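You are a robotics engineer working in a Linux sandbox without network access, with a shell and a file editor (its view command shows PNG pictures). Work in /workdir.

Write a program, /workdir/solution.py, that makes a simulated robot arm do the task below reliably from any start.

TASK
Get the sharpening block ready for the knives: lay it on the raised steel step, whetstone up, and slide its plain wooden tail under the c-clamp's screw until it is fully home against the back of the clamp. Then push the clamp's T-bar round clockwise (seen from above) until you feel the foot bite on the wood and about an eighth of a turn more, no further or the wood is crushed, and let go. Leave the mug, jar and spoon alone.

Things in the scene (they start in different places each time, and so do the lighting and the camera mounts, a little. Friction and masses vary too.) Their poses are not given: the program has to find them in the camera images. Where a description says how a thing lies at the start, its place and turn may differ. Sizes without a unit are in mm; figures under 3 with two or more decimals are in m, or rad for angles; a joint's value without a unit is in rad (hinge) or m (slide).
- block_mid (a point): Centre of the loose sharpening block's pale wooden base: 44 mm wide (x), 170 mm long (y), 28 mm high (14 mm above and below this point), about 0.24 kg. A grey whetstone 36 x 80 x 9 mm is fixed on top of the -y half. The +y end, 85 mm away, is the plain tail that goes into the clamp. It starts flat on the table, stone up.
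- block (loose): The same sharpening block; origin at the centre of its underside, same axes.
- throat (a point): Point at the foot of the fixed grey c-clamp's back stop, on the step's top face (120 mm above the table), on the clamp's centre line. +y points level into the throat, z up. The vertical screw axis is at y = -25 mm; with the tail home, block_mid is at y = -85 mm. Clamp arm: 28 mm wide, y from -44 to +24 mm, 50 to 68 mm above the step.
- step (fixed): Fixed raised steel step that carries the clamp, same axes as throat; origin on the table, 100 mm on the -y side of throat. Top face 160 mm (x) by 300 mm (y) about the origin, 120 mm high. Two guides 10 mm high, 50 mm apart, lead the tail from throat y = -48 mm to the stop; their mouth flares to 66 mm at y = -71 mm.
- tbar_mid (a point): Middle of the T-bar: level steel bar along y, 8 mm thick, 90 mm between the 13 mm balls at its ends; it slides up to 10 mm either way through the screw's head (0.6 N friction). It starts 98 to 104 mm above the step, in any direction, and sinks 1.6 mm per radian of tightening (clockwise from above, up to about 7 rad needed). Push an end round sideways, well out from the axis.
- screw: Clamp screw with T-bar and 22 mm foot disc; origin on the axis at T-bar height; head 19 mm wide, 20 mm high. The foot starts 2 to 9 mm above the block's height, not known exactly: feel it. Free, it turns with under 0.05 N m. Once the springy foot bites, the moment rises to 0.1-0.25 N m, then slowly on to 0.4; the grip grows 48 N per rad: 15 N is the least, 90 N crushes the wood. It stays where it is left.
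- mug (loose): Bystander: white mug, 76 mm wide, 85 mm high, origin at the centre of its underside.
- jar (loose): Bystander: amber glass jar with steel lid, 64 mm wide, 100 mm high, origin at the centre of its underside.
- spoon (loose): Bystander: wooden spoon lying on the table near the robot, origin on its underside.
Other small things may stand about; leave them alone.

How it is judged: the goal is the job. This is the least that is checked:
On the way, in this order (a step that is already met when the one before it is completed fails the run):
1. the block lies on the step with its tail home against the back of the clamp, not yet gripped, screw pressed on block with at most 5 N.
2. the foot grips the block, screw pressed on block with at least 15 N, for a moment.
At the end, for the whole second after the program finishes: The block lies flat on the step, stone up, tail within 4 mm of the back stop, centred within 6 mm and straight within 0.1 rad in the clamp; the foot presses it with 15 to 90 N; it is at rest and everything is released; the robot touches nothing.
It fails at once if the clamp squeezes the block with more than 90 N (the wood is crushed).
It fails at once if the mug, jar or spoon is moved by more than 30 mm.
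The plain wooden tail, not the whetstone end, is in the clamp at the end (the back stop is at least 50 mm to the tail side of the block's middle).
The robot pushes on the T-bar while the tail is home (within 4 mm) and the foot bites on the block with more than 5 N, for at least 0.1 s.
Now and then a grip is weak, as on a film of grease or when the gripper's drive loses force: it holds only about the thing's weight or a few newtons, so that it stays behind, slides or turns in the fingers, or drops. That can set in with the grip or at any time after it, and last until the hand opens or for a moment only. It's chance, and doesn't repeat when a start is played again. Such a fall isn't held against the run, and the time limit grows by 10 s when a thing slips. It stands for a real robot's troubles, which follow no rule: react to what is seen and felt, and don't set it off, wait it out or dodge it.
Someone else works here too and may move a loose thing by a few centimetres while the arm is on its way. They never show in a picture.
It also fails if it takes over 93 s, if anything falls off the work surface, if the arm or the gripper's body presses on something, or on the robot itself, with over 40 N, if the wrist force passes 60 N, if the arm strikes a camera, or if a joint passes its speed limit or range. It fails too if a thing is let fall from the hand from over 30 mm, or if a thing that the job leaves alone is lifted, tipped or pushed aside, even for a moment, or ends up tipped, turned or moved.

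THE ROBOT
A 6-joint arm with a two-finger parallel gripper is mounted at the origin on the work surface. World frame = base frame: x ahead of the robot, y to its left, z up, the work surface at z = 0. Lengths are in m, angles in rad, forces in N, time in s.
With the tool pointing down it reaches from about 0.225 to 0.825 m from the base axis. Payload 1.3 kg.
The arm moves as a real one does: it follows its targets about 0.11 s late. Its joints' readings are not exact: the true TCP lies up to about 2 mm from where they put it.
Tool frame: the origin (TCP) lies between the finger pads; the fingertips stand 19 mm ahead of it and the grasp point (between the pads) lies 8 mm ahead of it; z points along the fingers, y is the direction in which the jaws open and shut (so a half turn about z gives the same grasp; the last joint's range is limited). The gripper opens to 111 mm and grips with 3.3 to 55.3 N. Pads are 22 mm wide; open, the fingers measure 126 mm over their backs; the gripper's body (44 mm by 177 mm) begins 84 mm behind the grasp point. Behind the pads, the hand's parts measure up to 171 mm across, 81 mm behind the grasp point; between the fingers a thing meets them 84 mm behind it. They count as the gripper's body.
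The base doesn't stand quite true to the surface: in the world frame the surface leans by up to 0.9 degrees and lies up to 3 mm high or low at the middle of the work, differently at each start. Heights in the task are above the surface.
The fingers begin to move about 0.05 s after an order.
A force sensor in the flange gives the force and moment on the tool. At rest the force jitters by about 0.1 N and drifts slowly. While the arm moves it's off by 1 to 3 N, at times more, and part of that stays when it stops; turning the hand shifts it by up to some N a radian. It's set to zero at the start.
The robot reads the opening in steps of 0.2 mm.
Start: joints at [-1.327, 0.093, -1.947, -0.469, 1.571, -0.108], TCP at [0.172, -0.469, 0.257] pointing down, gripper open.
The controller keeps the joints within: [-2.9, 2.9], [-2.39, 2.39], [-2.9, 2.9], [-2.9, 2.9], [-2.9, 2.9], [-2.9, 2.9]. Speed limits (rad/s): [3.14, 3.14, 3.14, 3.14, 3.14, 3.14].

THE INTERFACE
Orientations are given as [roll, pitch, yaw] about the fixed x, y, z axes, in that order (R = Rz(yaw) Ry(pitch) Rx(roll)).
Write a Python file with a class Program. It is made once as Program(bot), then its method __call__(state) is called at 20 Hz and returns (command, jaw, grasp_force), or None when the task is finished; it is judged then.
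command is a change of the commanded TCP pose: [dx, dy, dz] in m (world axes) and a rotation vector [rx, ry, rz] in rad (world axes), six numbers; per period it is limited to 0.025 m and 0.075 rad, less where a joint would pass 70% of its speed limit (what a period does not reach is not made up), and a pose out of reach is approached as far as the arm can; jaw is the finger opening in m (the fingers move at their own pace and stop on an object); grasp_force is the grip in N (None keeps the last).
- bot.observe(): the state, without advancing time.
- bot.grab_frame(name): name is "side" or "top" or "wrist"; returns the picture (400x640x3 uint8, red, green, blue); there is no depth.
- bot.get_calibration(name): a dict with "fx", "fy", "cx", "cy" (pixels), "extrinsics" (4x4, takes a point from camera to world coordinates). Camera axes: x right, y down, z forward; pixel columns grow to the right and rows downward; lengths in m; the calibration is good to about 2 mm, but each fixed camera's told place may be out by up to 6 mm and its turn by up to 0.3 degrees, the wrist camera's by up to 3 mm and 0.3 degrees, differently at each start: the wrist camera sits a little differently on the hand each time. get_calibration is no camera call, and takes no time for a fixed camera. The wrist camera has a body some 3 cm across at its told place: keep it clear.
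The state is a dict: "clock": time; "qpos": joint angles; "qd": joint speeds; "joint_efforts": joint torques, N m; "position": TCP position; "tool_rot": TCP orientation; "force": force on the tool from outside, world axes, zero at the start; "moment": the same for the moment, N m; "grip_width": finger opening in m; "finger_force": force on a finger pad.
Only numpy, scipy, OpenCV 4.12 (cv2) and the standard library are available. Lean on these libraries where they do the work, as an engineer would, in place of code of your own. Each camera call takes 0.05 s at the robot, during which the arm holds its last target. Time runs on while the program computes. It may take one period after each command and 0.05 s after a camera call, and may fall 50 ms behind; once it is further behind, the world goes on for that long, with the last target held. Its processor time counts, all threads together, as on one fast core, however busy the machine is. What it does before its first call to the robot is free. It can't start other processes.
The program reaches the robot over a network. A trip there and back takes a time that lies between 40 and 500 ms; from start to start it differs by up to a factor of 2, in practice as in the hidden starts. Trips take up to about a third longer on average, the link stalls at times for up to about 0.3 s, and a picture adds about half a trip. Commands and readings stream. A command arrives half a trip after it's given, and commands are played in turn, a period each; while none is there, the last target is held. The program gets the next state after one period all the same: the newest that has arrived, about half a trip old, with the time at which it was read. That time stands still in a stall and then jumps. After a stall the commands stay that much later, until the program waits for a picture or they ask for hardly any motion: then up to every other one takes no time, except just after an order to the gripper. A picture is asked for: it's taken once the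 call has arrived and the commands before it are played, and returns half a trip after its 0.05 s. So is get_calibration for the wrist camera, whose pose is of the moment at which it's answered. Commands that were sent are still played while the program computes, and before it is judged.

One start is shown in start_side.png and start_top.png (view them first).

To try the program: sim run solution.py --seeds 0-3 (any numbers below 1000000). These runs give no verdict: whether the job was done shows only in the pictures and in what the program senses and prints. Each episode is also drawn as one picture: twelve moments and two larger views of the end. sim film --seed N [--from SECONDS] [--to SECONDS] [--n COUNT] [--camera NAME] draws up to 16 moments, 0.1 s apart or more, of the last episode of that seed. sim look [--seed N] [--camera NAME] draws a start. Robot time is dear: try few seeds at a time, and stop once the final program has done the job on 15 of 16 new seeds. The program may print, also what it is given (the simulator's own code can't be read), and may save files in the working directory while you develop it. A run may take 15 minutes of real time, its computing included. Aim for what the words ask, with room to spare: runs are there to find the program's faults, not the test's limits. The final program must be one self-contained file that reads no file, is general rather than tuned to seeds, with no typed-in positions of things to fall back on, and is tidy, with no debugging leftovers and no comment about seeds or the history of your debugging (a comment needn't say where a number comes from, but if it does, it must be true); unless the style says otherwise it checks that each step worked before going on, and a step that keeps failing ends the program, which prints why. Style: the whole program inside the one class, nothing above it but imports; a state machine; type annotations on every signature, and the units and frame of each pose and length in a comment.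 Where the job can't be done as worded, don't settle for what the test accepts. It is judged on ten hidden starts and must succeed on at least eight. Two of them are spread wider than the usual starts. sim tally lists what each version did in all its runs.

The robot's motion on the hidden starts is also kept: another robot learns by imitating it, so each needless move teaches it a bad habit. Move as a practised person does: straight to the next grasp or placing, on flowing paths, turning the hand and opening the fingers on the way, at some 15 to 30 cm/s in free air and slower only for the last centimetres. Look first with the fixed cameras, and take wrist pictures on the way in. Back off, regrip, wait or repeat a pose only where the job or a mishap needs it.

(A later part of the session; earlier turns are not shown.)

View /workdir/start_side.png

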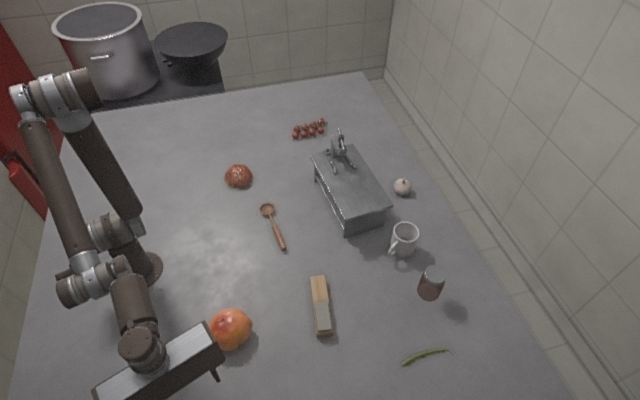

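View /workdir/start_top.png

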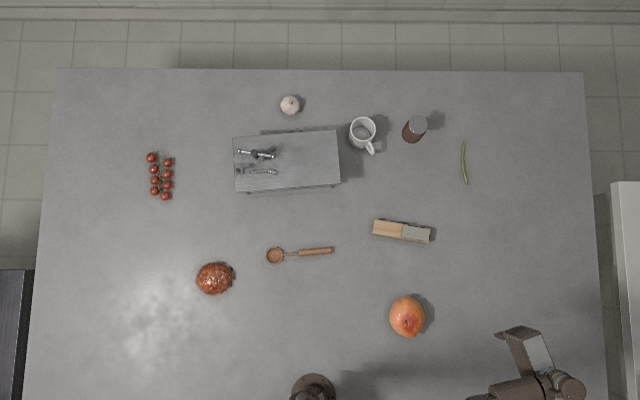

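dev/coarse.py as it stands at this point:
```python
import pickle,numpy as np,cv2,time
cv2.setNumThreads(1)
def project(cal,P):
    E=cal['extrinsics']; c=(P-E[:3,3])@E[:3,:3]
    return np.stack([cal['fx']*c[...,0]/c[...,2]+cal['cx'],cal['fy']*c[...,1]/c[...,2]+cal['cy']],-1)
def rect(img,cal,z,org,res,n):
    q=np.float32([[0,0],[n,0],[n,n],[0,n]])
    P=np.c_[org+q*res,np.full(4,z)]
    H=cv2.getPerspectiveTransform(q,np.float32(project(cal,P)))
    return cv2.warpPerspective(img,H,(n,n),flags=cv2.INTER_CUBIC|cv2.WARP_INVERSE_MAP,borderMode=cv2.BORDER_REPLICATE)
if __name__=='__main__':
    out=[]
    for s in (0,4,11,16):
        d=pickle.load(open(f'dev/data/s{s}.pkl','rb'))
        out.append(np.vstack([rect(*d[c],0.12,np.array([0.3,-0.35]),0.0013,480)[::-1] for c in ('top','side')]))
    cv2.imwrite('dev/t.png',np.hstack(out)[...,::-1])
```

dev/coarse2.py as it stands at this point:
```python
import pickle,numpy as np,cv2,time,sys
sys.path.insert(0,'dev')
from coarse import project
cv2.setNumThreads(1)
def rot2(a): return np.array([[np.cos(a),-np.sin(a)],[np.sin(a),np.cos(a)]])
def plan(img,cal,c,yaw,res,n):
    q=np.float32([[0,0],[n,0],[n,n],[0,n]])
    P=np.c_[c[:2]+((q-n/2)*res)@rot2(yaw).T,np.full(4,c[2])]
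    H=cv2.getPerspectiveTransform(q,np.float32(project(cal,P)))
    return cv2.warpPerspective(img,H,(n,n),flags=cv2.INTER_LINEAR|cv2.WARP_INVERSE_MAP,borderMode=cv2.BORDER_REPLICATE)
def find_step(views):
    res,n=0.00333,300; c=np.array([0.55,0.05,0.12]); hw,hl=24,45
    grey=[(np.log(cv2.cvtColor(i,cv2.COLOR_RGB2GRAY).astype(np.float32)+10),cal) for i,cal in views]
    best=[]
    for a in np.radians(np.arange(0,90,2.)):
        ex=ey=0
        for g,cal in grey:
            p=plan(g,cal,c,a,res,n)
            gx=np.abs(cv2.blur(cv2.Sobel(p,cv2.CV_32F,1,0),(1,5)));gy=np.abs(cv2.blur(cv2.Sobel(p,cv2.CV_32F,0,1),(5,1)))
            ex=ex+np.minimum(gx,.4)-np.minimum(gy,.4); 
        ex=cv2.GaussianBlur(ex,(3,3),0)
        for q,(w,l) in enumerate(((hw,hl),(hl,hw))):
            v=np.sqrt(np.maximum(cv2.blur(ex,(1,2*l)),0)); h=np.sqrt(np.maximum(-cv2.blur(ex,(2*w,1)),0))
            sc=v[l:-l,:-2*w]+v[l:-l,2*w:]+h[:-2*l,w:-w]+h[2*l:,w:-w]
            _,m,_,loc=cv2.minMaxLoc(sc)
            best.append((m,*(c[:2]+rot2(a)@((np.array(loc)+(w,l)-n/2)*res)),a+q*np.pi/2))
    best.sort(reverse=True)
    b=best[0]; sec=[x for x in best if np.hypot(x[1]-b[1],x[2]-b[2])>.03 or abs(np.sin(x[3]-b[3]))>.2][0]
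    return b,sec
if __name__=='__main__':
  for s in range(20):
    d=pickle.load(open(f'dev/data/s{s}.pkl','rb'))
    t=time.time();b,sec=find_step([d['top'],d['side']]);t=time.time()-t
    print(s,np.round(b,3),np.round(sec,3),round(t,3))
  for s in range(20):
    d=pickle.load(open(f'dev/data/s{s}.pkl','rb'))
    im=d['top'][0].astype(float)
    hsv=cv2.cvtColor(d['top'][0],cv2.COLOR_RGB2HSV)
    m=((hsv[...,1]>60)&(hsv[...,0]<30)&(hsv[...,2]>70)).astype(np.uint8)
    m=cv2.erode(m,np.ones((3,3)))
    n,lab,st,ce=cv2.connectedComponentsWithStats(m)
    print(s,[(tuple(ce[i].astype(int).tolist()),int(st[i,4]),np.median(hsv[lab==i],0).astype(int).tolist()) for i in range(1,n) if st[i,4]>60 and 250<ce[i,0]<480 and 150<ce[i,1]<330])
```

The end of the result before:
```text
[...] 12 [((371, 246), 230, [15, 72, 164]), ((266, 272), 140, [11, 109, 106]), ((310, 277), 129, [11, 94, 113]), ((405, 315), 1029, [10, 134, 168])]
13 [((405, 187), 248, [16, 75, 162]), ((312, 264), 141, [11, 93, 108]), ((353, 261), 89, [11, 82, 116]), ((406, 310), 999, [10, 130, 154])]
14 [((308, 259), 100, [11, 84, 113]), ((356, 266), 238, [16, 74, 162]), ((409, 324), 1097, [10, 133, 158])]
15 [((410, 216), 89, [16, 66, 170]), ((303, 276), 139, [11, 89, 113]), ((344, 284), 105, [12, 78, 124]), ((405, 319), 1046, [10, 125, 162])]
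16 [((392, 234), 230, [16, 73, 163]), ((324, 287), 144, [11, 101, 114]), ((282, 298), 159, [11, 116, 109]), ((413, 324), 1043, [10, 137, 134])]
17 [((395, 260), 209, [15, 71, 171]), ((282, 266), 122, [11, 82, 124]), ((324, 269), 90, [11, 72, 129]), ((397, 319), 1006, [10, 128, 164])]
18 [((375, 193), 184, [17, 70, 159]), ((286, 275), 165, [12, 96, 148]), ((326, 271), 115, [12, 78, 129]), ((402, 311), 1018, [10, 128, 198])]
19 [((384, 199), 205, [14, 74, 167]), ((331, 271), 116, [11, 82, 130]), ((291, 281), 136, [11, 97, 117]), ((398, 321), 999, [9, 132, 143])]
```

```bash
cd /workdir; cat >> dev/coarse2.py <<'E'
def wood(img):
    hsv=cv2.cvtColor(cv2.GaussianBlur(img,(3,3),0),cv2.COLOR_RGB2HSV_FULL).astype(np.float32)
    h=hsv[...,0]*360/255; s=hsv[...,1]
    return np.clip((s-35)/20,0,1)*np.clip((125-s)/25,0,1)*np.clip((h-21)/5,0,1)*np.clip((48-h)/6,0,1)
def find_block(img,cal,c,n,res=0.003):
    w=wood(img); best=[]
    px=lambda v:int(round(v/res))|1
    for a in np.radians(np.arange(0,180,4.)):
        p=plan(w,cal,c,a,res,n)
        tail=cv2.blur(p,(px(.044),px(.084))); 
        wide=cv2.blur(p,(px(.074),px(.084)));
        stone=cv2.blur(p,(px(.026),px(.07)))
        rim=cv2.blur(p,(px(.05),px(.084)))*px(.05)*px(.084)-stone*px(.026)*px(.07)
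        rim/=px(.05)*px(.084)-px(.026)*px(.07)
        side=(wide*px(.074)-tail*px(.044))/(px(.074)-px(.044))
        k=int(round(.0425/res))
        for q,(A,B) in enumerate(((slice(2*k,None),slice(None,-2*k)),(slice(None,-2*k),slice(2*k,None)))):
            sc=tail[A]-side[A]-stone[B]+rim[B]
            _,m,_,loc=cv2.minMaxLoc(sc)
            best.append((m,*(c[:2]+rot2(a)@((np.array(loc)+(0,k)-n/2)*res)),a+q*np.pi))
    best.sort(reverse=True)
    b=best[0]; sec=[x for x in best if np.hypot(x[1]-b[1],x[2]-b[2])>.04 or np.cos(x[3]-b[3])<.8][0]
    return b,sec
E
cat > dev/t1.py <<'E'
import sys;sys.path.insert(0,'dev')
from coarse2 import *
for s in range(20):
    d=pickle.load(open(f'dev/data/s{s}.pkl','rb'))
    t=time.time();b,sec=find_block(*d['top'],np.array([.55,-.1,.028]),300);t=time.time()-t
    b2,sec2=find_block(*d['side'],np.array([.55,-.1,.028]),300)
    print(s,np.round(b,3),np.round(sec,3),round(t,3),np.round(b2,3),np.round(sec2[0],2))
E
python3 dev/t1.py
```

```text
0 [ 0.967  0.585 -0.186  0.349] [ 0.955  0.558 -0.113  3.491] 0.059 [ 1.123  0.577 -0.192  0.349] 0.82
1 [ 0.895  0.41  -0.141  0.14 ] [ 0.817  0.4   -0.067  3.281] 0.057 [ 0.982  0.406 -0.155  0.07 ] 0.81
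2 [ 1.072  0.43  -0.332  5.585] [ 0.782  0.478 -0.27   2.443] 0.055 [ 1.143  0.432 -0.338  5.585] 0.94
3 [ 0.943  0.367 -0.226  0.   ] [ 0.912  0.367 -0.151  3.142] 0.057 [ 0.989  0.373 -0.229  0.   ] 0.89
4 [ 0.969  0.482 -0.331  5.934] [ 0.902  0.505 -0.256  2.862] 0.054 [ 0.947  0.484 -0.34   6.004] 0.89
5 [ 0.965  0.561 -0.174  5.934] [ 0.849  0.587 -0.104  2.793] 0.055 [ 0.921  0.562 -0.181  5.934] 0.85
6 [ 0.975  0.545 -0.225  6.074] [ 0.839  0.558 -0.15   3.002] 0.053 [ 0.975  0.546 -0.222  6.074] 0.85
7 [ 0.991  0.519 -0.226  0.209] [ 0.946  0.502 -0.15   3.351] 0.055 [ 1.205  0.515 -0.224  0.209] 0.86
8 [ 0.985  0.522 -0.239  6.213] [ 0.839  0.528 -0.162  3.072] 0.055 [ 1.09   0.519 -0.245  6.213] 0.85
9 [ 0.975  0.548 -0.119  0.209] [ 0.894  0.536 -0.041  3.281] 0.055 [ 1.17   0.536 -0.121  0.209] 0.82
10 [ 0.967  0.532 -0.32   0.279] [ 0.942  0.511 -0.246  3.421] 0.054 [ 1.181  0.536 -0.323  0.279] 0.87
11 [ 0.96   0.541 -0.132  6.004] [ 0.786  0.559 -0.056  2.932] 0.056 [ 0.917  0.55  -0.134  6.004] 0.82
12 [ 1.019  0.426 -0.2    6.213] [ 1.007  0.431 -0.122  3.072] 0.053 [ 0.979  0.422 -0.208  6.213] 0.89
13 [ 1.09   0.586 -0.306  5.794] [ 0.91   0.622 -0.24   2.653] 0.054 [ 1.022  0.577 -0.318  5.794] 0.9
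14 [ 0.914  0.407 -0.146  0.349] [ 0.814  0.38  -0.072  3.491] 0.051 [ 1.081  0.405 -0.158  0.419] 1.01
15 [ 0.935  0.537 -0.342  0.07 ] [ 0.932  0.531 -0.264  3.211] 0.053 [ 1.167  0.532 -0.352  0.   ] 0.82
16 [ 1.018  0.495 -0.256  0.279] [ 0.991  0.473 -0.178  3.421] 0.05 [ 1.185  0.502 -0.258  0.349] 0.87
17 [ 0.983  0.401 -0.294  0.14 ] [ 0.962  0.391 -0.216  3.281] 0.054 [ 1.037  0.406 -0.305  0.14 ] 0.91
18 [ 0.922  0.583 -0.235  0.   ] [ 0.901  0.581 -0.158  3.211] 0.052 [ 1.092  0.58  -0.235  0.   ] 0.76
19 [ 1.036  0.603 -0.262  0.14 ] [ 0.981  0.592 -0.185  3.281] 0.055 [ 1.201  0.601 -0.272  0.14 ] 0.82
```

```bash
cd /workdir; cat > dev/ex1.py <<'E'
import numpy as np, pickle, time, cv2
from scipy.spatial.transform import Rotation as Rot
src=open('/workdir/dev/coarse.py').read().split("if __name__")[0]; exec(src)
src=open('/workdir/dev/coarse2.py').read().replace("from coarse import project","").replace("__name__=='__main__'","False"); exec(src)
def RR(yaw,lean): return Rot.from_euler('xyz',[np.pi,lean,yaw])
class Program:
    def __init__(s, bot):
        s.bot=bot; s.g=s.run(); s.log=[]; s.pics=[]; s.jaw=.111; s.f=40; s.tag=''
    def __call__(s, st):
        s.st=st
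        try: p=next(s.g)
        except StopIteration:
            pickle.dump((s.log,s.pics),open('/workdir/dev/data/ex_%d.pkl'%time.time_ns(),'wb')); return None
        s.log.append((s.tag,st,p.copy()))
        d=np.r_[p[:3]-s.p[:3],(RR(*p[3:])*RR(*s.p[3:]).inv()).as_rotvec()]; s.p=p
        return d,s.jaw,s.f
    def go(s,q,T):
        a=s.p.copy();q=np.array(q); n=int(T*20)
        for i in range(1,n+1):
            u=i/n; yield a+(q-a)*(3*u*u-2*u**3)
    def wait(s,T):
        for i in range(int(T*20)): yield s.p
    def pic(s,tag):
        im=s.bot.grab_frame('wrist'); o=s.bot.observe(); c=s.bot.get_calibration('wrist'); s.pics.append((tag,im,c,o,s.bot.observe()))
    def run(s):
        v=[(s.bot.grab_frame(n),s.bot.get_calibration(n)) for n in('top','side')]
        s.pics.append(('fixed',v))
        st,_=find_step(v); b,_=find_block(*v[1],np.array([.55,-.1,.028]),300)
        wrap=lambda a:(a+np.pi)%(2*np.pi)-np.pi
        sy=(st[3]+np.pi/2)%np.pi-np.pi/2; by=wrap(b[3])
        s.p=np.array([.172,-.469,.257,-1.219,0]); s.tag='init'
        yield from s.wait(.6); s.pic('start')
        L=.22
        B=lambda y,z:np.r_[np.array(b[1:3])+rot2(by)@[0,y],z,by-np.pi/2,L]
        S=lambda x,y,z,l=L:np.r_[np.array(st[1:3])+rot2(sy)@[x,y+.1],z+.12,sy-np.pi/2,l]
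        s.jaw=.085; s.tag='app'
        yield from s.go(B(-.03,.11),2.4); yield from s.wait(.4); s.pic('hover')
        yield from s.go(B(-.013,.032),1); yield from s.wait(.4); s.pic('low')
        s.jaw=0; s.tag='close'; yield from s.wait(1); s.pic('held')
        s.tag='lift';yield from s.go(B(-.013,.18),1.2)
        yield from s.go(S(0,-.19,.05),1.6); yield from s.wait(.4); s.pic('over')
        s.tag='down'; yield from s.go(S(0,-.19,.04),.4)
        f0=s.st['force'][2]
        for i in range(100):
            if s.st['force'][2]-f0>6: break
            yield s.p+[0,0,-.0004,0,0]
        s.tag='touch'; yield from s.wait(.6); s.pic('down')
        s.tag='open'; s.jaw=.07; yield from s.wait(.6)
        yield from s.go(S(0,-.15,.15),1); s.jaw=0
        yield from s.go(S(0,-.07,.16,0),1); yield from s.wait(.5); s.pic('bar')
        yield from s.go(S(.032,-.025,.15,0),.6); yield from s.wait(.5); s.pic('bar2')
        s.tag='circle'
        for i in range(100):
            a=-i*.075; yield S(.032*np.cos(a),-.025+.032*np.sin(a),.15,0)
        s.tag='rest'; yield from s.wait(.8)
E
sim run dev/ex1.py --seeds 2; mv dev/data/ex_1*.pkl dev/data/e2.pkl
cat > dev/show.py <<'E'
import pickle,numpy as np,cv2,sys
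log,pics=pickle.load(open(sys.argv[1],'rb'))
ims=[p[1] for p in pics[1:]]
while len(ims)%3: ims.append(ims[0]*0)
cv2.imwrite('dev/t.png',np.vstack([np.hstack(ims[i:i+3]) for i in range(0,len(ims),3)])[...,::-1])
np.set_printoptions(precision=3,suppress=True,linewidth=200)
for i,(t,st,p) in enumerate(log):
    if i%3==0 or t in('touch','down','close'): print(t,round(st['clock'],2),(st['position']-p[:3])*1000,st['tool_rot'],st['force'].round(1),st['moment'],round(st['grip_width'],4),round(st['finger_force'],1))
E
python3 dev/show.py dev/data/e2.pkl
```

View /workdir/dev/t.png

```text
seed 2: ran (25.96 s, 0.21 s of it while the program computed)
  peaks (forces smoothed over 0.04 s; joint_speed as a share of its limit): {'wrist_N': 7.83, 'joint_speed': 0.29}; upsets: ['block was moved 19 mm at 3.2 s']
seed 2 drawn, picture: /workdir/pics/film_23_2.png
1 run
init 0.0 [ 1.785  4.798 -4.186] [-3.134  0.016 -1.216] [0. 0. 0.] [-0.     0.002  0.001] 0.1111 0.0
init 0.74 [ 1.777  4.81  -4.189] [-3.134  0.016 -1.216] [0.1 0.2 0. ] [ 0.    -0.002 -0.01 ] 0.1111 0.0
init 0.89 [ 1.781  4.806 -4.18 ] [-3.134  0.016 -1.216] [ 0.1 -0.1  0.1] [-0.001  0.004  0.014] 0.1111 0.0
init 1.04 [ 1.756  4.803 -4.176] [-3.134  0.016 -1.216] [ 0.  -0.1  0.1] [-0.01   0.009  0.002] 0.1111 0.0
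app 1.19 [ 1.46   4.661 -3.957] [-3.134  0.016 -1.216] [ 0.  -0.4  0.2] [-0.011 -0.003  0.002] 0.1111 0.0
app 1.7 [-2.963  2.679 -1.294] [-3.134  0.016 -1.216] [ 0.1 -0.1  0.2] [ 0.013 -0.014 -0.007] 0.1111 0.0
app 1.85 [-12.397  -1.653   4.379] [-3.137  0.015 -1.224] [ 0.  -0.1 -0.6] [0.009 0.002 0.012] 0.0964 0.0
app 2.0 [-24.036  -8.309  13.574] [ 3.134  0.009 -1.254] [-0.8  0.4 -0.4] [ 0.011  0.006 -0.001] 0.0854 0.0
app 2.14 [-33.251 -14.198  21.628] [ 3.133  0.009 -1.296] [-1.1 -0.9  0.3] [-0.012  0.075  0.012] 0.085 0.0
app 2.29 [-38.022 -16.923  25.501] [ 3.135  0.02  -1.355] [ 0.3 -0.2 -0.3] [-0.017  0.004  0.01 ] 0.085 0.0
app 2.45 [-41.005 -18.658  27.411] [ 3.136  0.035 -1.432] [-0.8 -0.6 -0.1] [-0.01  -0.001  0.016] 0.085 0.0
app 2.6 [-43.572 -20.216  29.058] [ 3.137  0.052 -1.516] [-0.2 -0.7  0.4] [-0.018 -0.004  0.014] 0.085 0.0
app 2.75 [-45.044 -21.315  29.907] [ 3.137  0.07  -1.609] [-0.6  0.2 -0.9] [-0.024 -0.001  0.01 ] 0.085 0.0
app 2.89 [-46.267 -22.296  30.711] [ 3.138  0.089 -1.7  ] [-1.8 -0.3 -0.5] [-0.041  0.008  0.015] 0.085 0.0
app 3.05 [-43.701 -21.616  29.203] [ 3.139  0.11  -1.805] [-0.8 -2.   0.2] [-0.047  0.008  0.006] 0.085 0.0
app 3.2 [-40.856 -20.678  27.65 ] [ 3.14   0.13  -1.902] [-1.5 -1.5  0.2] [-0.065  0.009  0.015] 0.085 0.0
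app 3.35 [-36.103 -18.523  25.326] [ 3.141  0.149 -1.992] [-0.3 -2.   0.5] [-0.087  0.024  0.018] 0.085 0.0
app 3.5 [-29.153 -14.769  22.231] [-3.141  0.166 -2.072] [-1.4 -1.2  0.1] [-0.068  0.036  0.025] 0.085 0.0
app 3.65 [-22.78  -11.974  18.282] [-3.141  0.182 -2.145] [-1.4 -2.  -0.4] [-0.079  0.063  0.027] 0.085 0.0
app 3.8 [-15.071  -8.507  13.598] [-3.14   0.194 -2.204] [-1.4 -0.7  0.7] [-0.072  0.068  0.023] 0.085 0.0
app 3.95 [-6.449 -4.629  8.361] [-3.14   0.203 -2.246] [-1.1 -1.   0. ] [-0.073  0.053  0.029] 0.085 0.0
app 4.1 [-0.859 -1.73   4.071] [-3.139  0.213 -2.266] [-1.2 -1.5 -0.3] [-0.07   0.069  0.034] 0.085 0.0
app 4.25 [ 0.062 -0.97   1.914] [-3.141  0.216 -2.27 ] [-1.7 -1.2 -0.1] [-0.083  0.071  0.023] 0.085 0.0
app 4.75 [ 0.037 -0.703  2.701] [ 3.141  0.22  -2.269] [-1.3 -1.   0.2] [-0.083  0.073  0.027] 0.085 0.0
app 4.9 [-1.299 -2.409 12.619] [-3.141  0.22  -2.269] [-1.3 -1.1  0.2] [-0.074  0.066  0.038] 0.085 0.0
app 5.05 [-2.967 -4.775 23.717] [-3.14   0.22  -2.268] [-2.  -1.2  0. ] [-0.089  0.076  0.03 ] 0.085 0.0
app 5.2 [-3.845 -5.497 29.35 ] [-3.141  0.22  -2.269] [-1.5 -1.2 -0.7] [-0.081  0.075  0.026] 0.085 0.0
app 5.35 [-3.923 -5.311 29.551] [ 3.141  0.22  -2.269] [-1.7 -1.1 -0.3] [-0.087  0.071  0.044] 0.085 0.0
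app 5.5 [-3.33  -4.645 25.307] [ 3.141  0.22  -2.269] [-2.5 -1.3 -0.2] [-0.076  0.063  0.026] 0.085 0.0
app 5.65 [-1.961 -2.587 14.333] [ 3.14   0.22  -2.269] [-1.6 -0.8 -0.6] [-0.078  0.072  0.03 ] 0.085 0.0
app 5.8 [-0.45  -0.74   3.685] [ 3.14   0.22  -2.269] [-1.4 -1.2 -0.3] [-0.081  0.068  0.034] 0.085 0.0
app 5.95 [ 0.224 -0.373  0.614] [ 3.141  0.22  -2.269] [-1.8 -1.  -0.2] [-0.089  0.084  0.032] 0.085 0.0
close 6.1 [ 0.369 -0.512  0.684] [-3.141  0.22  -2.269] [-1.6 -1.  -0. ] [-0.079  0.093  0.026] 0.085 0.0
close 6.51 [ 0.374 -0.505  0.692] [-3.141  0.22  -2.269] [-1.7 -1.1  0. ] [-0.087  0.083  0.039] 0.085 0.0
close 6.56 [ 0.389 -0.54   0.728] [-3.141  0.22  -2.269] [-1.6 -1.2 -0.1] [-0.088  0.07   0.029] 0.085 0.0
close 6.61 [ 0.395 -0.488  0.696] [-3.141  0.22  -2.269] [-1.6 -1.2 -0.3] [-0.086  0.08   0.031] 0.085 0.0
close 6.66 [ 0.394 -0.513  0.7  ] [-3.141  0.22  -2.269] [-1.6 -1.2  0. ] [-0.066  0.079  0.033] 0.0832 0.0
close 6.71 [ 0.395 -0.503  0.715] [-3.141  0.22  -2.269] [-1.5 -1.2 -0.1] [-0.092  0.072  0.03 ] 0.0776 0.0
close 6.76 [ 0.377 -0.491  0.692] [-3.141  0.22  -2.269] [-1.5 -1.2 -0.2] [-0.089  0.079  0.03 ] 0.0703 0.0
close 6.8 [ 0.57  -0.693  0.833] [-3.14   0.22  -2.268] [-1.  -1.1  0.8] [-0.144  0.022  0.021] 0.0638 0.2
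close 6.86 [ 0.492 -0.654  0.907] [-3.14   0.22  -2.269] [-1.4 -1.1  0.4] [-0.125  0.04   0.016] 0.0547 0.2
close 6.91 [ 0.617 -0.657  0.933] [-3.14   0.22  -2.269] [-1.1 -1.4  0.2] [-0.152  0.     0.003] 0.0469 0.3
close 6.96 [ 0.514 -0.527  0.921] [-3.14   0.22  -2.269] [-2.2 -0.2  2.1] [0.057 0.161 0.082] 0.0436 39.9
close 7.0 [ 0.526 -0.53   0.91 ] [-3.14   0.22  -2.269] [-1.9 -0.7  1.3] [-0.042  0.066  0.048] 0.0436 39.9
close 7.06 [ 0.539 -0.525  0.916] [-3.14   0.22  -2.269] [-1.8 -0.7  1.3] [-0.018  0.081  0.055] 0.0436 39.9
close 7.1 [ 0.524 -0.517  0.888] [-3.14   0.22  -2.269] [-2.1 -0.8  1.2] [-0.01   0.08   0.046] 0.0436 39.9
close 7.16 [ 0.532 -0.53   0.909] [-3.14   0.22  -2.269] [-2.2 -0.8  1.3] [-0.016  0.074  0.053] 0.0436 39.9
close 7.21 [ 0.537 -0.533  0.92 ] [-3.14   0.22  -2.269] [-1.9 -0.8  1.4] [-0.032  0.061  0.048] 0.0436 39.9
close 7.26 [ 0.533 -0.527  0.914] [-3.14   0.22  -2.269] [-2.  -0.8  1.3] [-0.017  0.074  0.033] 0.0436 39.9
close 7.31 [ 0.528 -0.533  0.91 ] [-3.14   0.22  -2.269] [-2.  -0.6  1.5] [-0.018  0.072  0.04 ] 0.0436 39.9
close 7.36 [ 0.542 -0.525  0.917] [-3.14   0.22  -2.269] [-2.1 -0.7  1.4] [-0.025  0.086  0.045] 0.0436 39.9
close 7.41 [ 0.558 -0.529  0.882] [-3.14   0.221 -2.269] [-2.9 -0.2  3.2] [0.116 0.174 0.084] 0.0436 39.9
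lift 7.87 [ 0.652 -0.575 -2.015] [-3.14   0.221 -2.269] [-3.  -0.3  3.7] [0.16  0.215 0.106] 0.0436 39.9
lift 8.02 [  0.639  -0.6   -15.699] [-3.14   0.221 -2.269] [-2.9 -0.5  3.7] [0.188 0.22  0.093] 0.0436 39.9
lift 8.17 [ -1.227   0.998 -37.215] [ 3.134  0.222 -2.266] [-1.  -2.2 -0.7] [-0.224 -0.027  0.002] 0.0436 39.9
lift 8.32 [ -3.408   3.638 -51.355] [ 3.124  0.222 -2.266] [-1.  -1.2 -2.8] [-0.213  0.077  0.004] 0.0436 39.9
lift 8.47 [ -4.429   4.704 -57.366] [ 3.121  0.222 -2.267] [-0.6 -1.9 -3.6] [-0.193  0.154  0.031] 0.0436 39.9
lift 8.62 [ -3.983   4.189 -55.744] [ 3.122  0.222 -2.266] [-1.8 -1.6 -4.3] [-0.192  0.135  0.03 ] 0.0436 39.9
lift 8.77 [ -3.763   3.922 -48.161] [ 3.123  0.222 -2.266] [-1.5 -1.3 -3.8] [-0.198  0.124  0.031] 0.0436 39.9
lift 8.92 [ -3.556   3.661 -34.192] [ 3.123  0.222 -2.266] [-1.7 -1.2 -3.4] [-0.177  0.148  0.025] 0.0436 39.9
lift 9.07 [ -5.695  -0.952 -16.925] [ 3.124  0.222 -2.266] [-1.4 -1.5 -3.1] [-0.189  0.159  0.019] 0.0436 39.9
lift 9.22 [-15.48  -23.97   -4.849] [ 3.132  0.22  -2.268] [-1.2 -1.5 -3.5] [-0.232  0.146  0.027] 0.0436 39.9
lift 9.37 [-32.312 -57.085  -0.383] [ 3.135  0.218 -2.268] [-2.8 -2.3 -3.4] [-0.315  0.247  0.038] 0.0436 39.9
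lift 9.52 [-39.322 -78.31    4.418] [-3.139  0.22  -2.232] [-1.7 -2.5 -3.3] [-0.221  0.13   0.005] 0.0436 39.9
lift 9.67 [-47.171 -93.052   4.366] [-3.14   0.22  -2.186] [-1.  -1.2 -2.9] [-0.25  0.17  0.02] 0.0436 39.9
lift 9.82 [ -51.034 -100.526    5.172] [-3.14   0.219 -2.126] [-1.8 -2.8 -5.1] [-0.246  0.192  0.023] 0.0436 39.9
lift 9.97 [-52.63  -99.625   7.561] [-3.136  0.221 -2.059] [-1.4 -2.3 -1. ] [-0.194  0.093  0.032] 0.0436 39.9
lift 10.12 [-50.708 -91.794   6.031] [-3.14   0.221 -1.989] [-0.9 -2.2 -3.8] [-0.226  0.074  0.02 ] 0.0436 39.9
lift 10.27 [-42.815 -74.987   6.241] [-3.138  0.221 -1.916] [-0.4 -2.3 -2.8] [-0.227  0.085  0.019] 0.0436 39.9
lift 10.42 [-31.613 -54.571   6.595] [-3.135  0.223 -1.857] [-1.2 -1.5 -2.6] [-0.252  0.043  0.01 ] 0.0436 39.9
lift 10.56 [-18.487 -28.123   5.764] [-3.136  0.225 -1.812] [-0.2 -0.6 -3.5] [-0.183  0.026  0.017] 0.0436 39.9
lift 10.72 [-5.04  -2.831  4.792] [-3.136  0.225 -1.781] [ 0.1  0.8 -2.9] [-0.128  0.001  0.026] 0.0436 39.9
lift 10.87 [-0.887  1.331  2.305] [-3.139  0.221 -1.777] [-0.8 -1.  -3.2] [-0.222  0.042  0.024] 0.0436 39.9
down 11.02 [-0.208  0.825  1.526] [-3.141  0.22  -1.778] [-0.8 -1.4 -3. ] [-0.257  0.069  0.028] 0.0436 39.9
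down 11.43 [0.197 0.493 2.031] [-3.142  0.22  -1.779] [-0.9 -1.  -2.8] [-0.255  0.044  0.009] 0.0436 39.9
down 11.47 [0.233 0.256 3.652] [-3.142  0.22  -1.779] [-0.9 -1.3 -2.8] [-0.248  0.05   0.023] 0.0436 39.9
down 11.53 [0.246 0.044 5.46 ] [-3.142  0.22  -1.779] [-0.7 -1.1 -3.1] [-0.248  0.04   0.012] 0.0436 39.9
down 11.57 [ 0.271 -0.095  7.269] [-3.142  0.22  -1.78 ] [-0.7 -1.2 -2.9] [-0.248  0.047  0.035] 0.0436 39.9
down 11.62 [ 0.327 -0.225  8.639] [ 3.141  0.22  -1.78 ] [-0.4 -0.9 -3. ] [-0.248  0.059  0.016] 0.0436 39.9
down 11.68 [ 0.285 -0.288  9.003] [ 3.14  0.22 -1.78] [-1.1 -1.3 -2.9] [-0.233  0.06   0.022] 0.0436 39.9
down 11.72 [ 0.612 -0.405  8.287] [ 3.14   0.219 -1.78 ] [-0.8 -0.9 -2.8] [-0.251  0.087  0.041] 0.0436 39.9
down 11.78 [ 1.548 -0.526  7.934] [-3.14  0.22 -1.78] [-0.5 -0.8 -2.7] [-0.246  0.049  0.026] 0.0436 39.9
down 11.82 [ 2.616 -0.677  7.81 ] [-3.137  0.22  -1.779] [-0.6 -1.3 -2.5] [-0.234  0.049  0.012] 0.0436 39.9
down 11.88 [ 3.129 -0.712  7.25 ] [-3.135  0.221 -1.779] [-0.1 -1.  -2.3] [-0.247  0.013  0.012] 0.0436 39.9
down 11.93 [ 2.676 -0.763  5.89 ] [-3.136  0.22  -1.779] [-0.5 -1.1 -2.5] [-0.25   0.038  0.02 ] 0.0436 39.9
down 11.97 [ 2.006 -0.684  4.73 ] [-3.139  0.22  -1.78 ] [-0.6 -0.6 -2.7] [-0.251  0.073  0.025] 0.0436 39.9
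down 12.03 [ 1.438 -0.62   3.783] [-3.14  0.22 -1.78] [-0.5 -1.  -3.3] [-0.239  0.082  0.028] 0.0436 39.9
down 12.07 [ 1.339 -0.621  3.707] [-3.14  0.22 -1.78] [-0.4 -1.  -3.1] [-0.249  0.057  0.017] 0.0436 39.9
down 12.12 [ 1.234 -0.626  3.657] [-3.139  0.22  -1.78 ] [-0.3 -1.  -3.2] [-0.251  0.041  0.02 ] 0.0436 39.9
down 12.18 [ 1.017 -0.568  3.42 ] [-3.14  0.22 -1.78] [-0.3 -0.7 -3.2] [-0.246  0.057  0.011] 0.0436 39.9
down 12.22 [ 0.799 -0.562  3.198] [-3.141  0.22  -1.78 ] [-0.1 -1.2 -3.1] [-0.256  0.061  0.021] 0.0436 39.9
down 12.28 [ 0.673 -0.545  3.069] [-3.141  0.22  -1.78 ] [-0.5 -1.3 -2.9] [-0.273  0.061  0.022] 0.0436 39.9
down 12.32 [ 0.572 -0.547  2.958] [-3.141  0.22  -1.78 ] [-0.4 -1.  -2.9] [-0.249  0.06   0.036] 0.0436 39.9
down 12.38 [ 0.533 -0.543  2.912] [-3.141  0.22  -1.78 ] [-0.5 -0.9 -2.8] [-0.243  0.053  0.02 ] 0.0436 39.9
down 12.43 [ 0.654 -0.478  3.17 ] [-3.14  0.22 -1.78] [-0.5 -0.8 -2.5] [-0.199  0.042  0.027] 0.0436 39.9
down 12.47 [ 0.88  -0.434  3.555] [-3.139  0.221 -1.78 ] [-0.9 -1.2 -1.6] [-0.19   0.073  0.026] 0.0436 39.9
down 12.53 [ 1.041 -0.399  3.899] [-3.138  0.221 -1.779] [-0.8 -1.4 -1. ] [-0.175  0.068  0.044] 0.0436 39.9
down 12.57 [ 1.223 -0.414  4.3  ] [-3.137  0.221 -1.778] [-0.9 -1.2 -0.7] [-0.158  0.107  0.042] 0.0436 39.9
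down 12.62 [ 1.458 -0.388  4.667] [-3.136  0.222 -1.777] [-1.4 -1.3  0.6] [-0.129  0.109  0.038] 0.0436 39.9
down 12.68 [ 1.639 -0.378  5.051] [-3.135  0.222 -1.777] [-1.6 -1.4  1.7] [-0.116  0.198  0.071] 0.0436 39.9
down 12.72 [ 1.772 -0.344  5.397] [-3.135  0.222 -1.777] [-1.5 -1.7  3. ] [-0.068  0.31   0.083] 0.0436 39.9
touch 12.78 [ 1.96  -0.31   5.396] [-3.134  0.223 -1.777] [-1.9 -1.3  4.1] [-0.031  0.421  0.101] 0.0436 39.9
touch 12.82 [ 2.177 -0.279  5.415] [-3.133  0.223 -1.778] [-2.4 -1.6  5.7] [-0.004  0.48   0.127] 0.0436 39.9
touch 12.88 [ 2.385 -0.229  5.409] [-3.133  0.224 -1.778] [-2.8 -1.5  6.6] [0.047 0.533 0.141] 0.0436 40.0
touch 12.93 [ 2.633 -0.205  5.444] [-3.132  0.224 -1.779] [-2.8 -1.7  7.1] [0.05  0.55  0.143] 0.0436 40.0
touch 12.97 [ 2.809 -0.166  5.431] [-3.131  0.224 -1.78 ] [-2.9 -1.7  7.4] [0.091 0.565 0.132] 0.0436 40.0
touch 13.03 [ 2.882 -0.17   5.44 ] [-3.131  0.225 -1.78 ] [-2.7 -1.7  7.6] [0.071 0.578 0.135] 0.0436 40.0
touch 13.07 [ 2.915 -0.153  5.431] [-3.131  0.225 -1.78 ] [-2.6 -1.8  7.6] [0.068 0.577 0.149] 0.0436 40.0
touch 13.12 [ 2.902 -0.149  5.417] [-3.131  0.225 -1.78 ] [-2.7 -1.5  7.4] [0.066 0.594 0.15 ] 0.0436 40.0
touch 13.18 [ 2.91  -0.148  5.427] [-3.131  0.225 -1.78 ] [-2.7 -1.7  7.4] [0.074 0.581 0.152] 0.0436 40.0
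touch 13.22 [ 2.923 -0.162  5.431] [-3.131  0.225 -1.78 ] [-2.8 -1.6  7.4] [0.075 0.588 0.17 ] 0.0436 40.0
touch 13.28 [ 2.915 -0.152  5.425] [-3.131  0.225 -1.78 ] [-2.7 -1.6  7.6] [0.08  0.591 0.158] 0.0436 40.0
touch 13.32 [ 2.921 -0.172  5.431] [-3.131  0.225 -1.78 ] [-2.8 -1.8  7.4] [0.074 0.582 0.15 ] 0.0436 40.0
open 13.82 [ 2.924 -0.153  5.454] [-3.131  0.225 -1.78 ] [-2.8 -1.9  7.4] [0.074 0.597 0.136] 0.0436 40.0
open 13.97 [ 0.507 -0.409  0.738] [-3.141  0.22  -1.782] [-1.  -1.2 -1. ] [-0.184  0.051  0.007] 0.0511 0.0
open 14.12 [ 0.212 -0.236 -0.099] [ 3.141  0.221 -1.782] [-0.4 -1.1 -0.3] [-0.147  0.012  0.019] 0.0685 0.0
open 14.27 [ 0.29  -0.126  0.084] [ 3.142  0.221 -1.781] [-0.7 -0.4 -0. ] [-0.084  0.003  0.024] 0.0699 0.0
open 14.42 [-0.233 -2.539 -7.13 ] [-3.142  0.221 -1.781] [-0.3 -0.7  0.1] [-0.103  0.019  0.019] 0.0701 0.0
open 14.57 [ -2.211  -8.563 -26.022] [ 3.138  0.221 -1.781] [-0.7 -0.7  0.3] [-0.109  0.002  0.011] 0.0701 0.0
open 14.72 [ -7.343 -16.249 -50.588] [ 3.118  0.217 -1.79 ] [-1.1 -1.  -1.8] [-0.161  0.049  0.033] 0.0701 0.0
open 14.88 [ -4.257 -20.919 -52.076] [ 3.131  0.219 -1.791] [-0.5 -1.3 -0.6] [-0.109 -0.     0.011] 0.0701 0.0
open 15.03 [ -4.04  -20.096 -50.362] [ 3.13   0.219 -1.79 ] [-1.4 -1.8 -0.4] [-0.117 -0.     0.022] 0.0701 0.0
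open 15.18 [ -2.943 -14.987 -39.358] [ 3.131  0.219 -1.787] [-1.3 -0.4 -0.4] [-0.102 -0.001  0.014] 0.0701 0.0
open 15.32 [ -1.814  -6.494 -20.731] [ 3.132  0.22  -1.783] [-1.1 -0.   0.6] [-0.084  0.017  0.013] 0.0701 0.0
open 15.47 [ -2.081 -10.122  -7.291] [ 3.135  0.22  -1.782] [-1.3 -1.   0.8] [-0.09   0.01   0.018] 0.0701 0.0
open 15.62 [ -4.366 -22.425  -4.671] [ 3.137  0.213 -1.784] [-0.7 -1.2 -0.5] [-0.127  0.012  0.014] 0.0566 0.0
open 15.78 [ -5.544 -35.937  -0.645] [-3.138  0.188 -1.79 ] [-0.3 -2.6 -0.3] [-0.252  0.006  0.   ] 0.0331 0.0
open 15.93 [ -6.444 -32.326   1.154] [-3.135  0.151 -1.781] [ 0.1 -0.4  0.7] [-0.089  0.017  0.015] 0.0093 0.0
open 16.07 [ -6.689 -25.095   0.111] [-3.138  0.103 -1.776] [-0.8 -0.9 -0.2] [-0.062  0.01   0.008] 0.0004 0.0
open 16.23 [ -5.614 -11.613   1.331] [-3.141  0.065 -1.771] [-0.7 -1.1  0.1] [0.006 0.008 0.019] 0.0004 0.0
open 16.38 [-2.414 -2.125  1.375] [-3.141  0.025 -1.774] [-0.4 -1.1 -0. ] [ 0.017 -0.015  0.015] 0.0004 0.0
open 16.52 [-0.566  1.624  0.983] [ 3.141  0.007 -1.777] [-0.4 -1.  -0. ] [ 0.027 -0.016  0.01 ] 0.0004 0.0
open 16.68 [0.046 0.277 0.615] [ 3.141  0.001 -1.779] [-0.9 -1.   0. ] [ 0.001 -0.001  0.025] 0.0004 0.0
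open 16.79 [-0.759 -0.206  0.744] [ 3.141  0.001 -1.779] [-0.7 -1.1 -0.1] [0.019 0.006 0.02 ] 0.0004 0.0
open 17.43 [-10.418  -9.377   3.087] [ 3.141  0.    -1.779] [-0.9 -1.1 -0.1] [ 0.022 -0.011  0.03 ] 0.0004 0.0
open 17.58 [-21.854 -22.414   6.607] [-3.141  0.    -1.782] [-0.7 -1.3  0.4] [-0.003  0.018  0.02 ] 0.0004 0.0
open 17.73 [-22.03  -29.221   6.52 ] [-3.139 -0.006 -1.788] [-1.3 -1.5 -0.5] [0.012 0.003 0.021] 0.0004 0.0
open 17.88 [-10.046 -21.288   3.164] [-3.14  -0.006 -1.792] [-0.6 -1.1 -0.2] [ 0.02  -0.026  0.024] 0.0004 0.0
open 18.02 [-0.85  -8.724  0.021] [ 3.14  -0.    -1.789] [-0.6 -1.5  0.5] [ 0.057 -0.034  0.025] 0.0004 0.0
open 18.18 [-0.164  0.714  0.179] [ 3.141  0.    -1.779] [-0.4 -0.3  0.1] [0.062 0.002 0.009] 0.0004 0.0
open 18.33 [ 0.598 -1.364  0.564] [-3.141 -0.001 -1.781] [-0.6 -0.7 -0.1] [-0.005 -0.012  0.009] 0.0004 0.0
circle 18.83 [1.458 5.066 0.574] [ 3.141  0.001 -1.779] [-0.4 -0.4  0.1] [ 0.06  -0.004  0.006] 0.0004 0.0
circle 18.97 [ 4.797 11.192  0.597] [-3.142  0.    -1.78 ] [-0.5 -0.4 -0. ] [ 0.018 -0.012  0.   ] 0.0004 0.0
circle 18.97 [ 9.408 16.702  0.597] [-3.142  0.    -1.78 ] [-0.5 -0.4 -0. ] [ 0.018 -0.012  0.   ] 0.0004 0.0
circle 19.28 [13.602 14.82  -3.387] [ 3.137 -0.002 -1.779] [-0.2 -0.7  0.1] [ 0.016 -0.028  0.01 ] 0.0004 0.0
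circle 19.43 [16.385 13.287 -0.85 ] [ 3.14   0.    -1.778] [-0.6 -0.2 -0.6] [ 0.025 -0.023  0.007] 0.0004 0.0
circle 19.58 [18.668  7.669  0.245] [ 3.141  0.    -1.78 ] [-0.9 -0.8 -0.2] [-0.007 -0.008  0.01 ] 0.0004 0.0
circle 19.73 [19.87   3.041  0.609] [-3.142  0.    -1.781] [-0.5 -1.1  0.2] [ 0.019 -0.011  0.027] 0.0004 0.0
circle 19.88 [20.122 -1.383  0.725] [-3.141  0.    -1.781] [-1.  -0.6  0.1] [ 0.006 -0.005  0.028] 0.0004 0.0
circle 20.03 [19.423 -5.798  0.724] [-3.141  0.    -1.78 ] [-0.7 -0.9  0.4] [ 0.02  -0.013  0.017] 0.0004 0.0
circle 20.18 [ 18.218 -11.66    0.7  ] [-3.141  0.    -1.782] [-0.6 -0.5  0. ] [ 0.014 -0.018  0.025] 0.0004 0.0
circle 20.33 [ 15.939 -16.261   0.679] [-3.141 -0.001 -1.784] [-0.2 -1.5  0.1] [-0.007 -0.008  0.015] 0.0004 0.0
circle 20.48 [ 12.33  -17.916   0.649] [-3.141 -0.001 -1.782] [-0.3 -0.5  0.1] [0.02  0.007 0.01 ] 0.0004 0.0
circle 20.63 [  8.086 -18.668   0.647] [-3.141  0.    -1.78 ] [-0.6 -0.2  0.1] [ 0.016 -0.014  0.024] 0.0004 0.0
circle 20.78 [  3.753 -19.689   0.612] [-3.141  0.    -1.78 ] [-0.5 -0.8 -0.2] [0.017 0.005 0.029] 0.0004 0.0
circle 20.93 [ -0.7   -19.917   0.534] [-3.142  0.    -1.78 ] [-0.3 -0.9  0.2] [ 0.002 -0.01   0.016] 0.0004 0.0
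circle 21.08 [ -6.139 -19.524   0.534] [ 3.142  0.    -1.78 ] [-0.2 -0.6  0.1] [ 0.001 -0.007  0.01 ] 0.0004 0.0
circle 21.23 [-11.19  -18.111   2.793] [-3.138  0.002 -1.78 ] [-1.6 -0.1 -0.2] [0.012 0.016 0.003] 0.0004 0.0
circle 21.38 [-13.883 -15.413   3.123] [-3.138  0.002 -1.78 ] [-0.7 -0.8 -0.3] [0.024 0.    0.015] 0.0004 0.0
circle 21.53 [-16.303 -12.002   1.492] [-3.14   0.001 -1.78 ] [-0.7 -0.9  0.1] [ 0.024 -0.006  0.013] 0.0004 0.0
circle 21.68 [-18.144  -8.045   0.761] [-3.141  0.    -1.78 ] [-1.4 -0.9  0.7] [ 0.025 -0.004  0.016] 0.0004 0.0
circle 21.83 [-19.266  -3.735   0.499] [ 3.142  0.    -1.78 ] [-0.3 -1.7 -0.3] [ 0.028 -0.005  0.01 ] 0.0004 0.0
circle 21.98 [-19.876   0.612   0.407] [ 3.141  0.    -1.78 ] [-0.7 -1.5  0.2] [ 0.035 -0.006  0.007] 0.0004 0.0
circle 22.13 [-18.998   5.805   0.404] [ 3.142 -0.    -1.78 ] [-0.9 -1.   0.7] [ 0.017 -0.008  0.014] 0.0004 0.0
circle 22.28 [-18.035  11.919   0.414] [ 3.141  0.    -1.777] [-1.  -0.8  0.4] [0.029 0.    0.02 ] 0.0004 0.0
circle 22.43 [-15.217  14.881   0.389] [ 3.142 -0.    -1.778] [-1.1 -1.1  0. ] [ 0.021 -0.002  0.028] 0.0004 0.0
circle 22.58 [-11.516  16.717   0.396] [ 3.142 -0.    -1.779] [-0.4 -1.5 -0.1] [ 0.019 -0.017  0.005] 0.0004 0.0
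circle 22.73 [-7.64  18.431  0.413] [ 3.142 -0.    -1.78 ] [-0.9 -0.5  0.3] [ 0.013 -0.009  0.009] 0.0004 0.0
circle 22.88 [-3.016 19.048  0.432] [ 3.142 -0.    -1.78 ] [-0.9 -0.8  0.1] [-0.     0.004  0.017] 0.0004 0.0
circle 23.03 [ 1.438 19.254  0.465] [ 3.142 -0.    -1.78 ] [-1.  -0.8  0.1] [ 0.014 -0.007  0.021] 0.0004 0.0
circle 23.18 [ 6.853 18.731  0.434] [ 3.142 -0.    -1.78 ] [-0.3 -0.7  0.2] [0.009 0.    0.038] 0.0004 0.0
circle 23.33 [11.629 17.153 -2.825] [ 3.137 -0.002 -1.78 ] [-0.2 -0.4  0.1] [ 0.012 -0.005  0.012] 0.0004 0.0
circle 23.48 [14.553 14.434 -2.915] [ 3.137 -0.002 -1.78 ] [-0.4 -0.7  0.1] [ 0.005 -0.007  0.005] 0.0004 0.0
circle 23.63 [17.001 11.074 -0.476] [ 3.14  -0.001 -1.78 ] [-0.5 -0.7  0.1] [ 0.004 -0.005  0.013] 0.0004 0.0
rest 23.78 [14.042  6.44   0.287] [ 3.141 -0.    -1.78 ] [-0.5 -0.7  0.7] [ 0.023 -0.009  0.003] 0.0004 0.0
rest 23.93 [7.941 2.456 0.623] [-3.141 -0.    -1.78 ] [-0.9 -1.  -0.3] [0.017 0.002 0.017] 0.0004 0.0
rest 24.08 [1.589 0.023 0.793] [-3.142 -0.    -1.78 ] [-0.8 -1.   0.2] [0.017 0.043 0.016] 0.0004 0.0
rest 24.23 [ 0.303 -0.23   0.715] [-3.141  0.    -1.78 ] [-0.1 -0.8  0.3] [0.013 0.011 0.01 ] 0.0004 0.0
rest 24.38 [ 0.263 -0.269  0.606] [-3.141  0.    -1.78 ] [-0.4 -0.9  0.3] [0.015 0.004 0.002] 0.0004 0.0
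```

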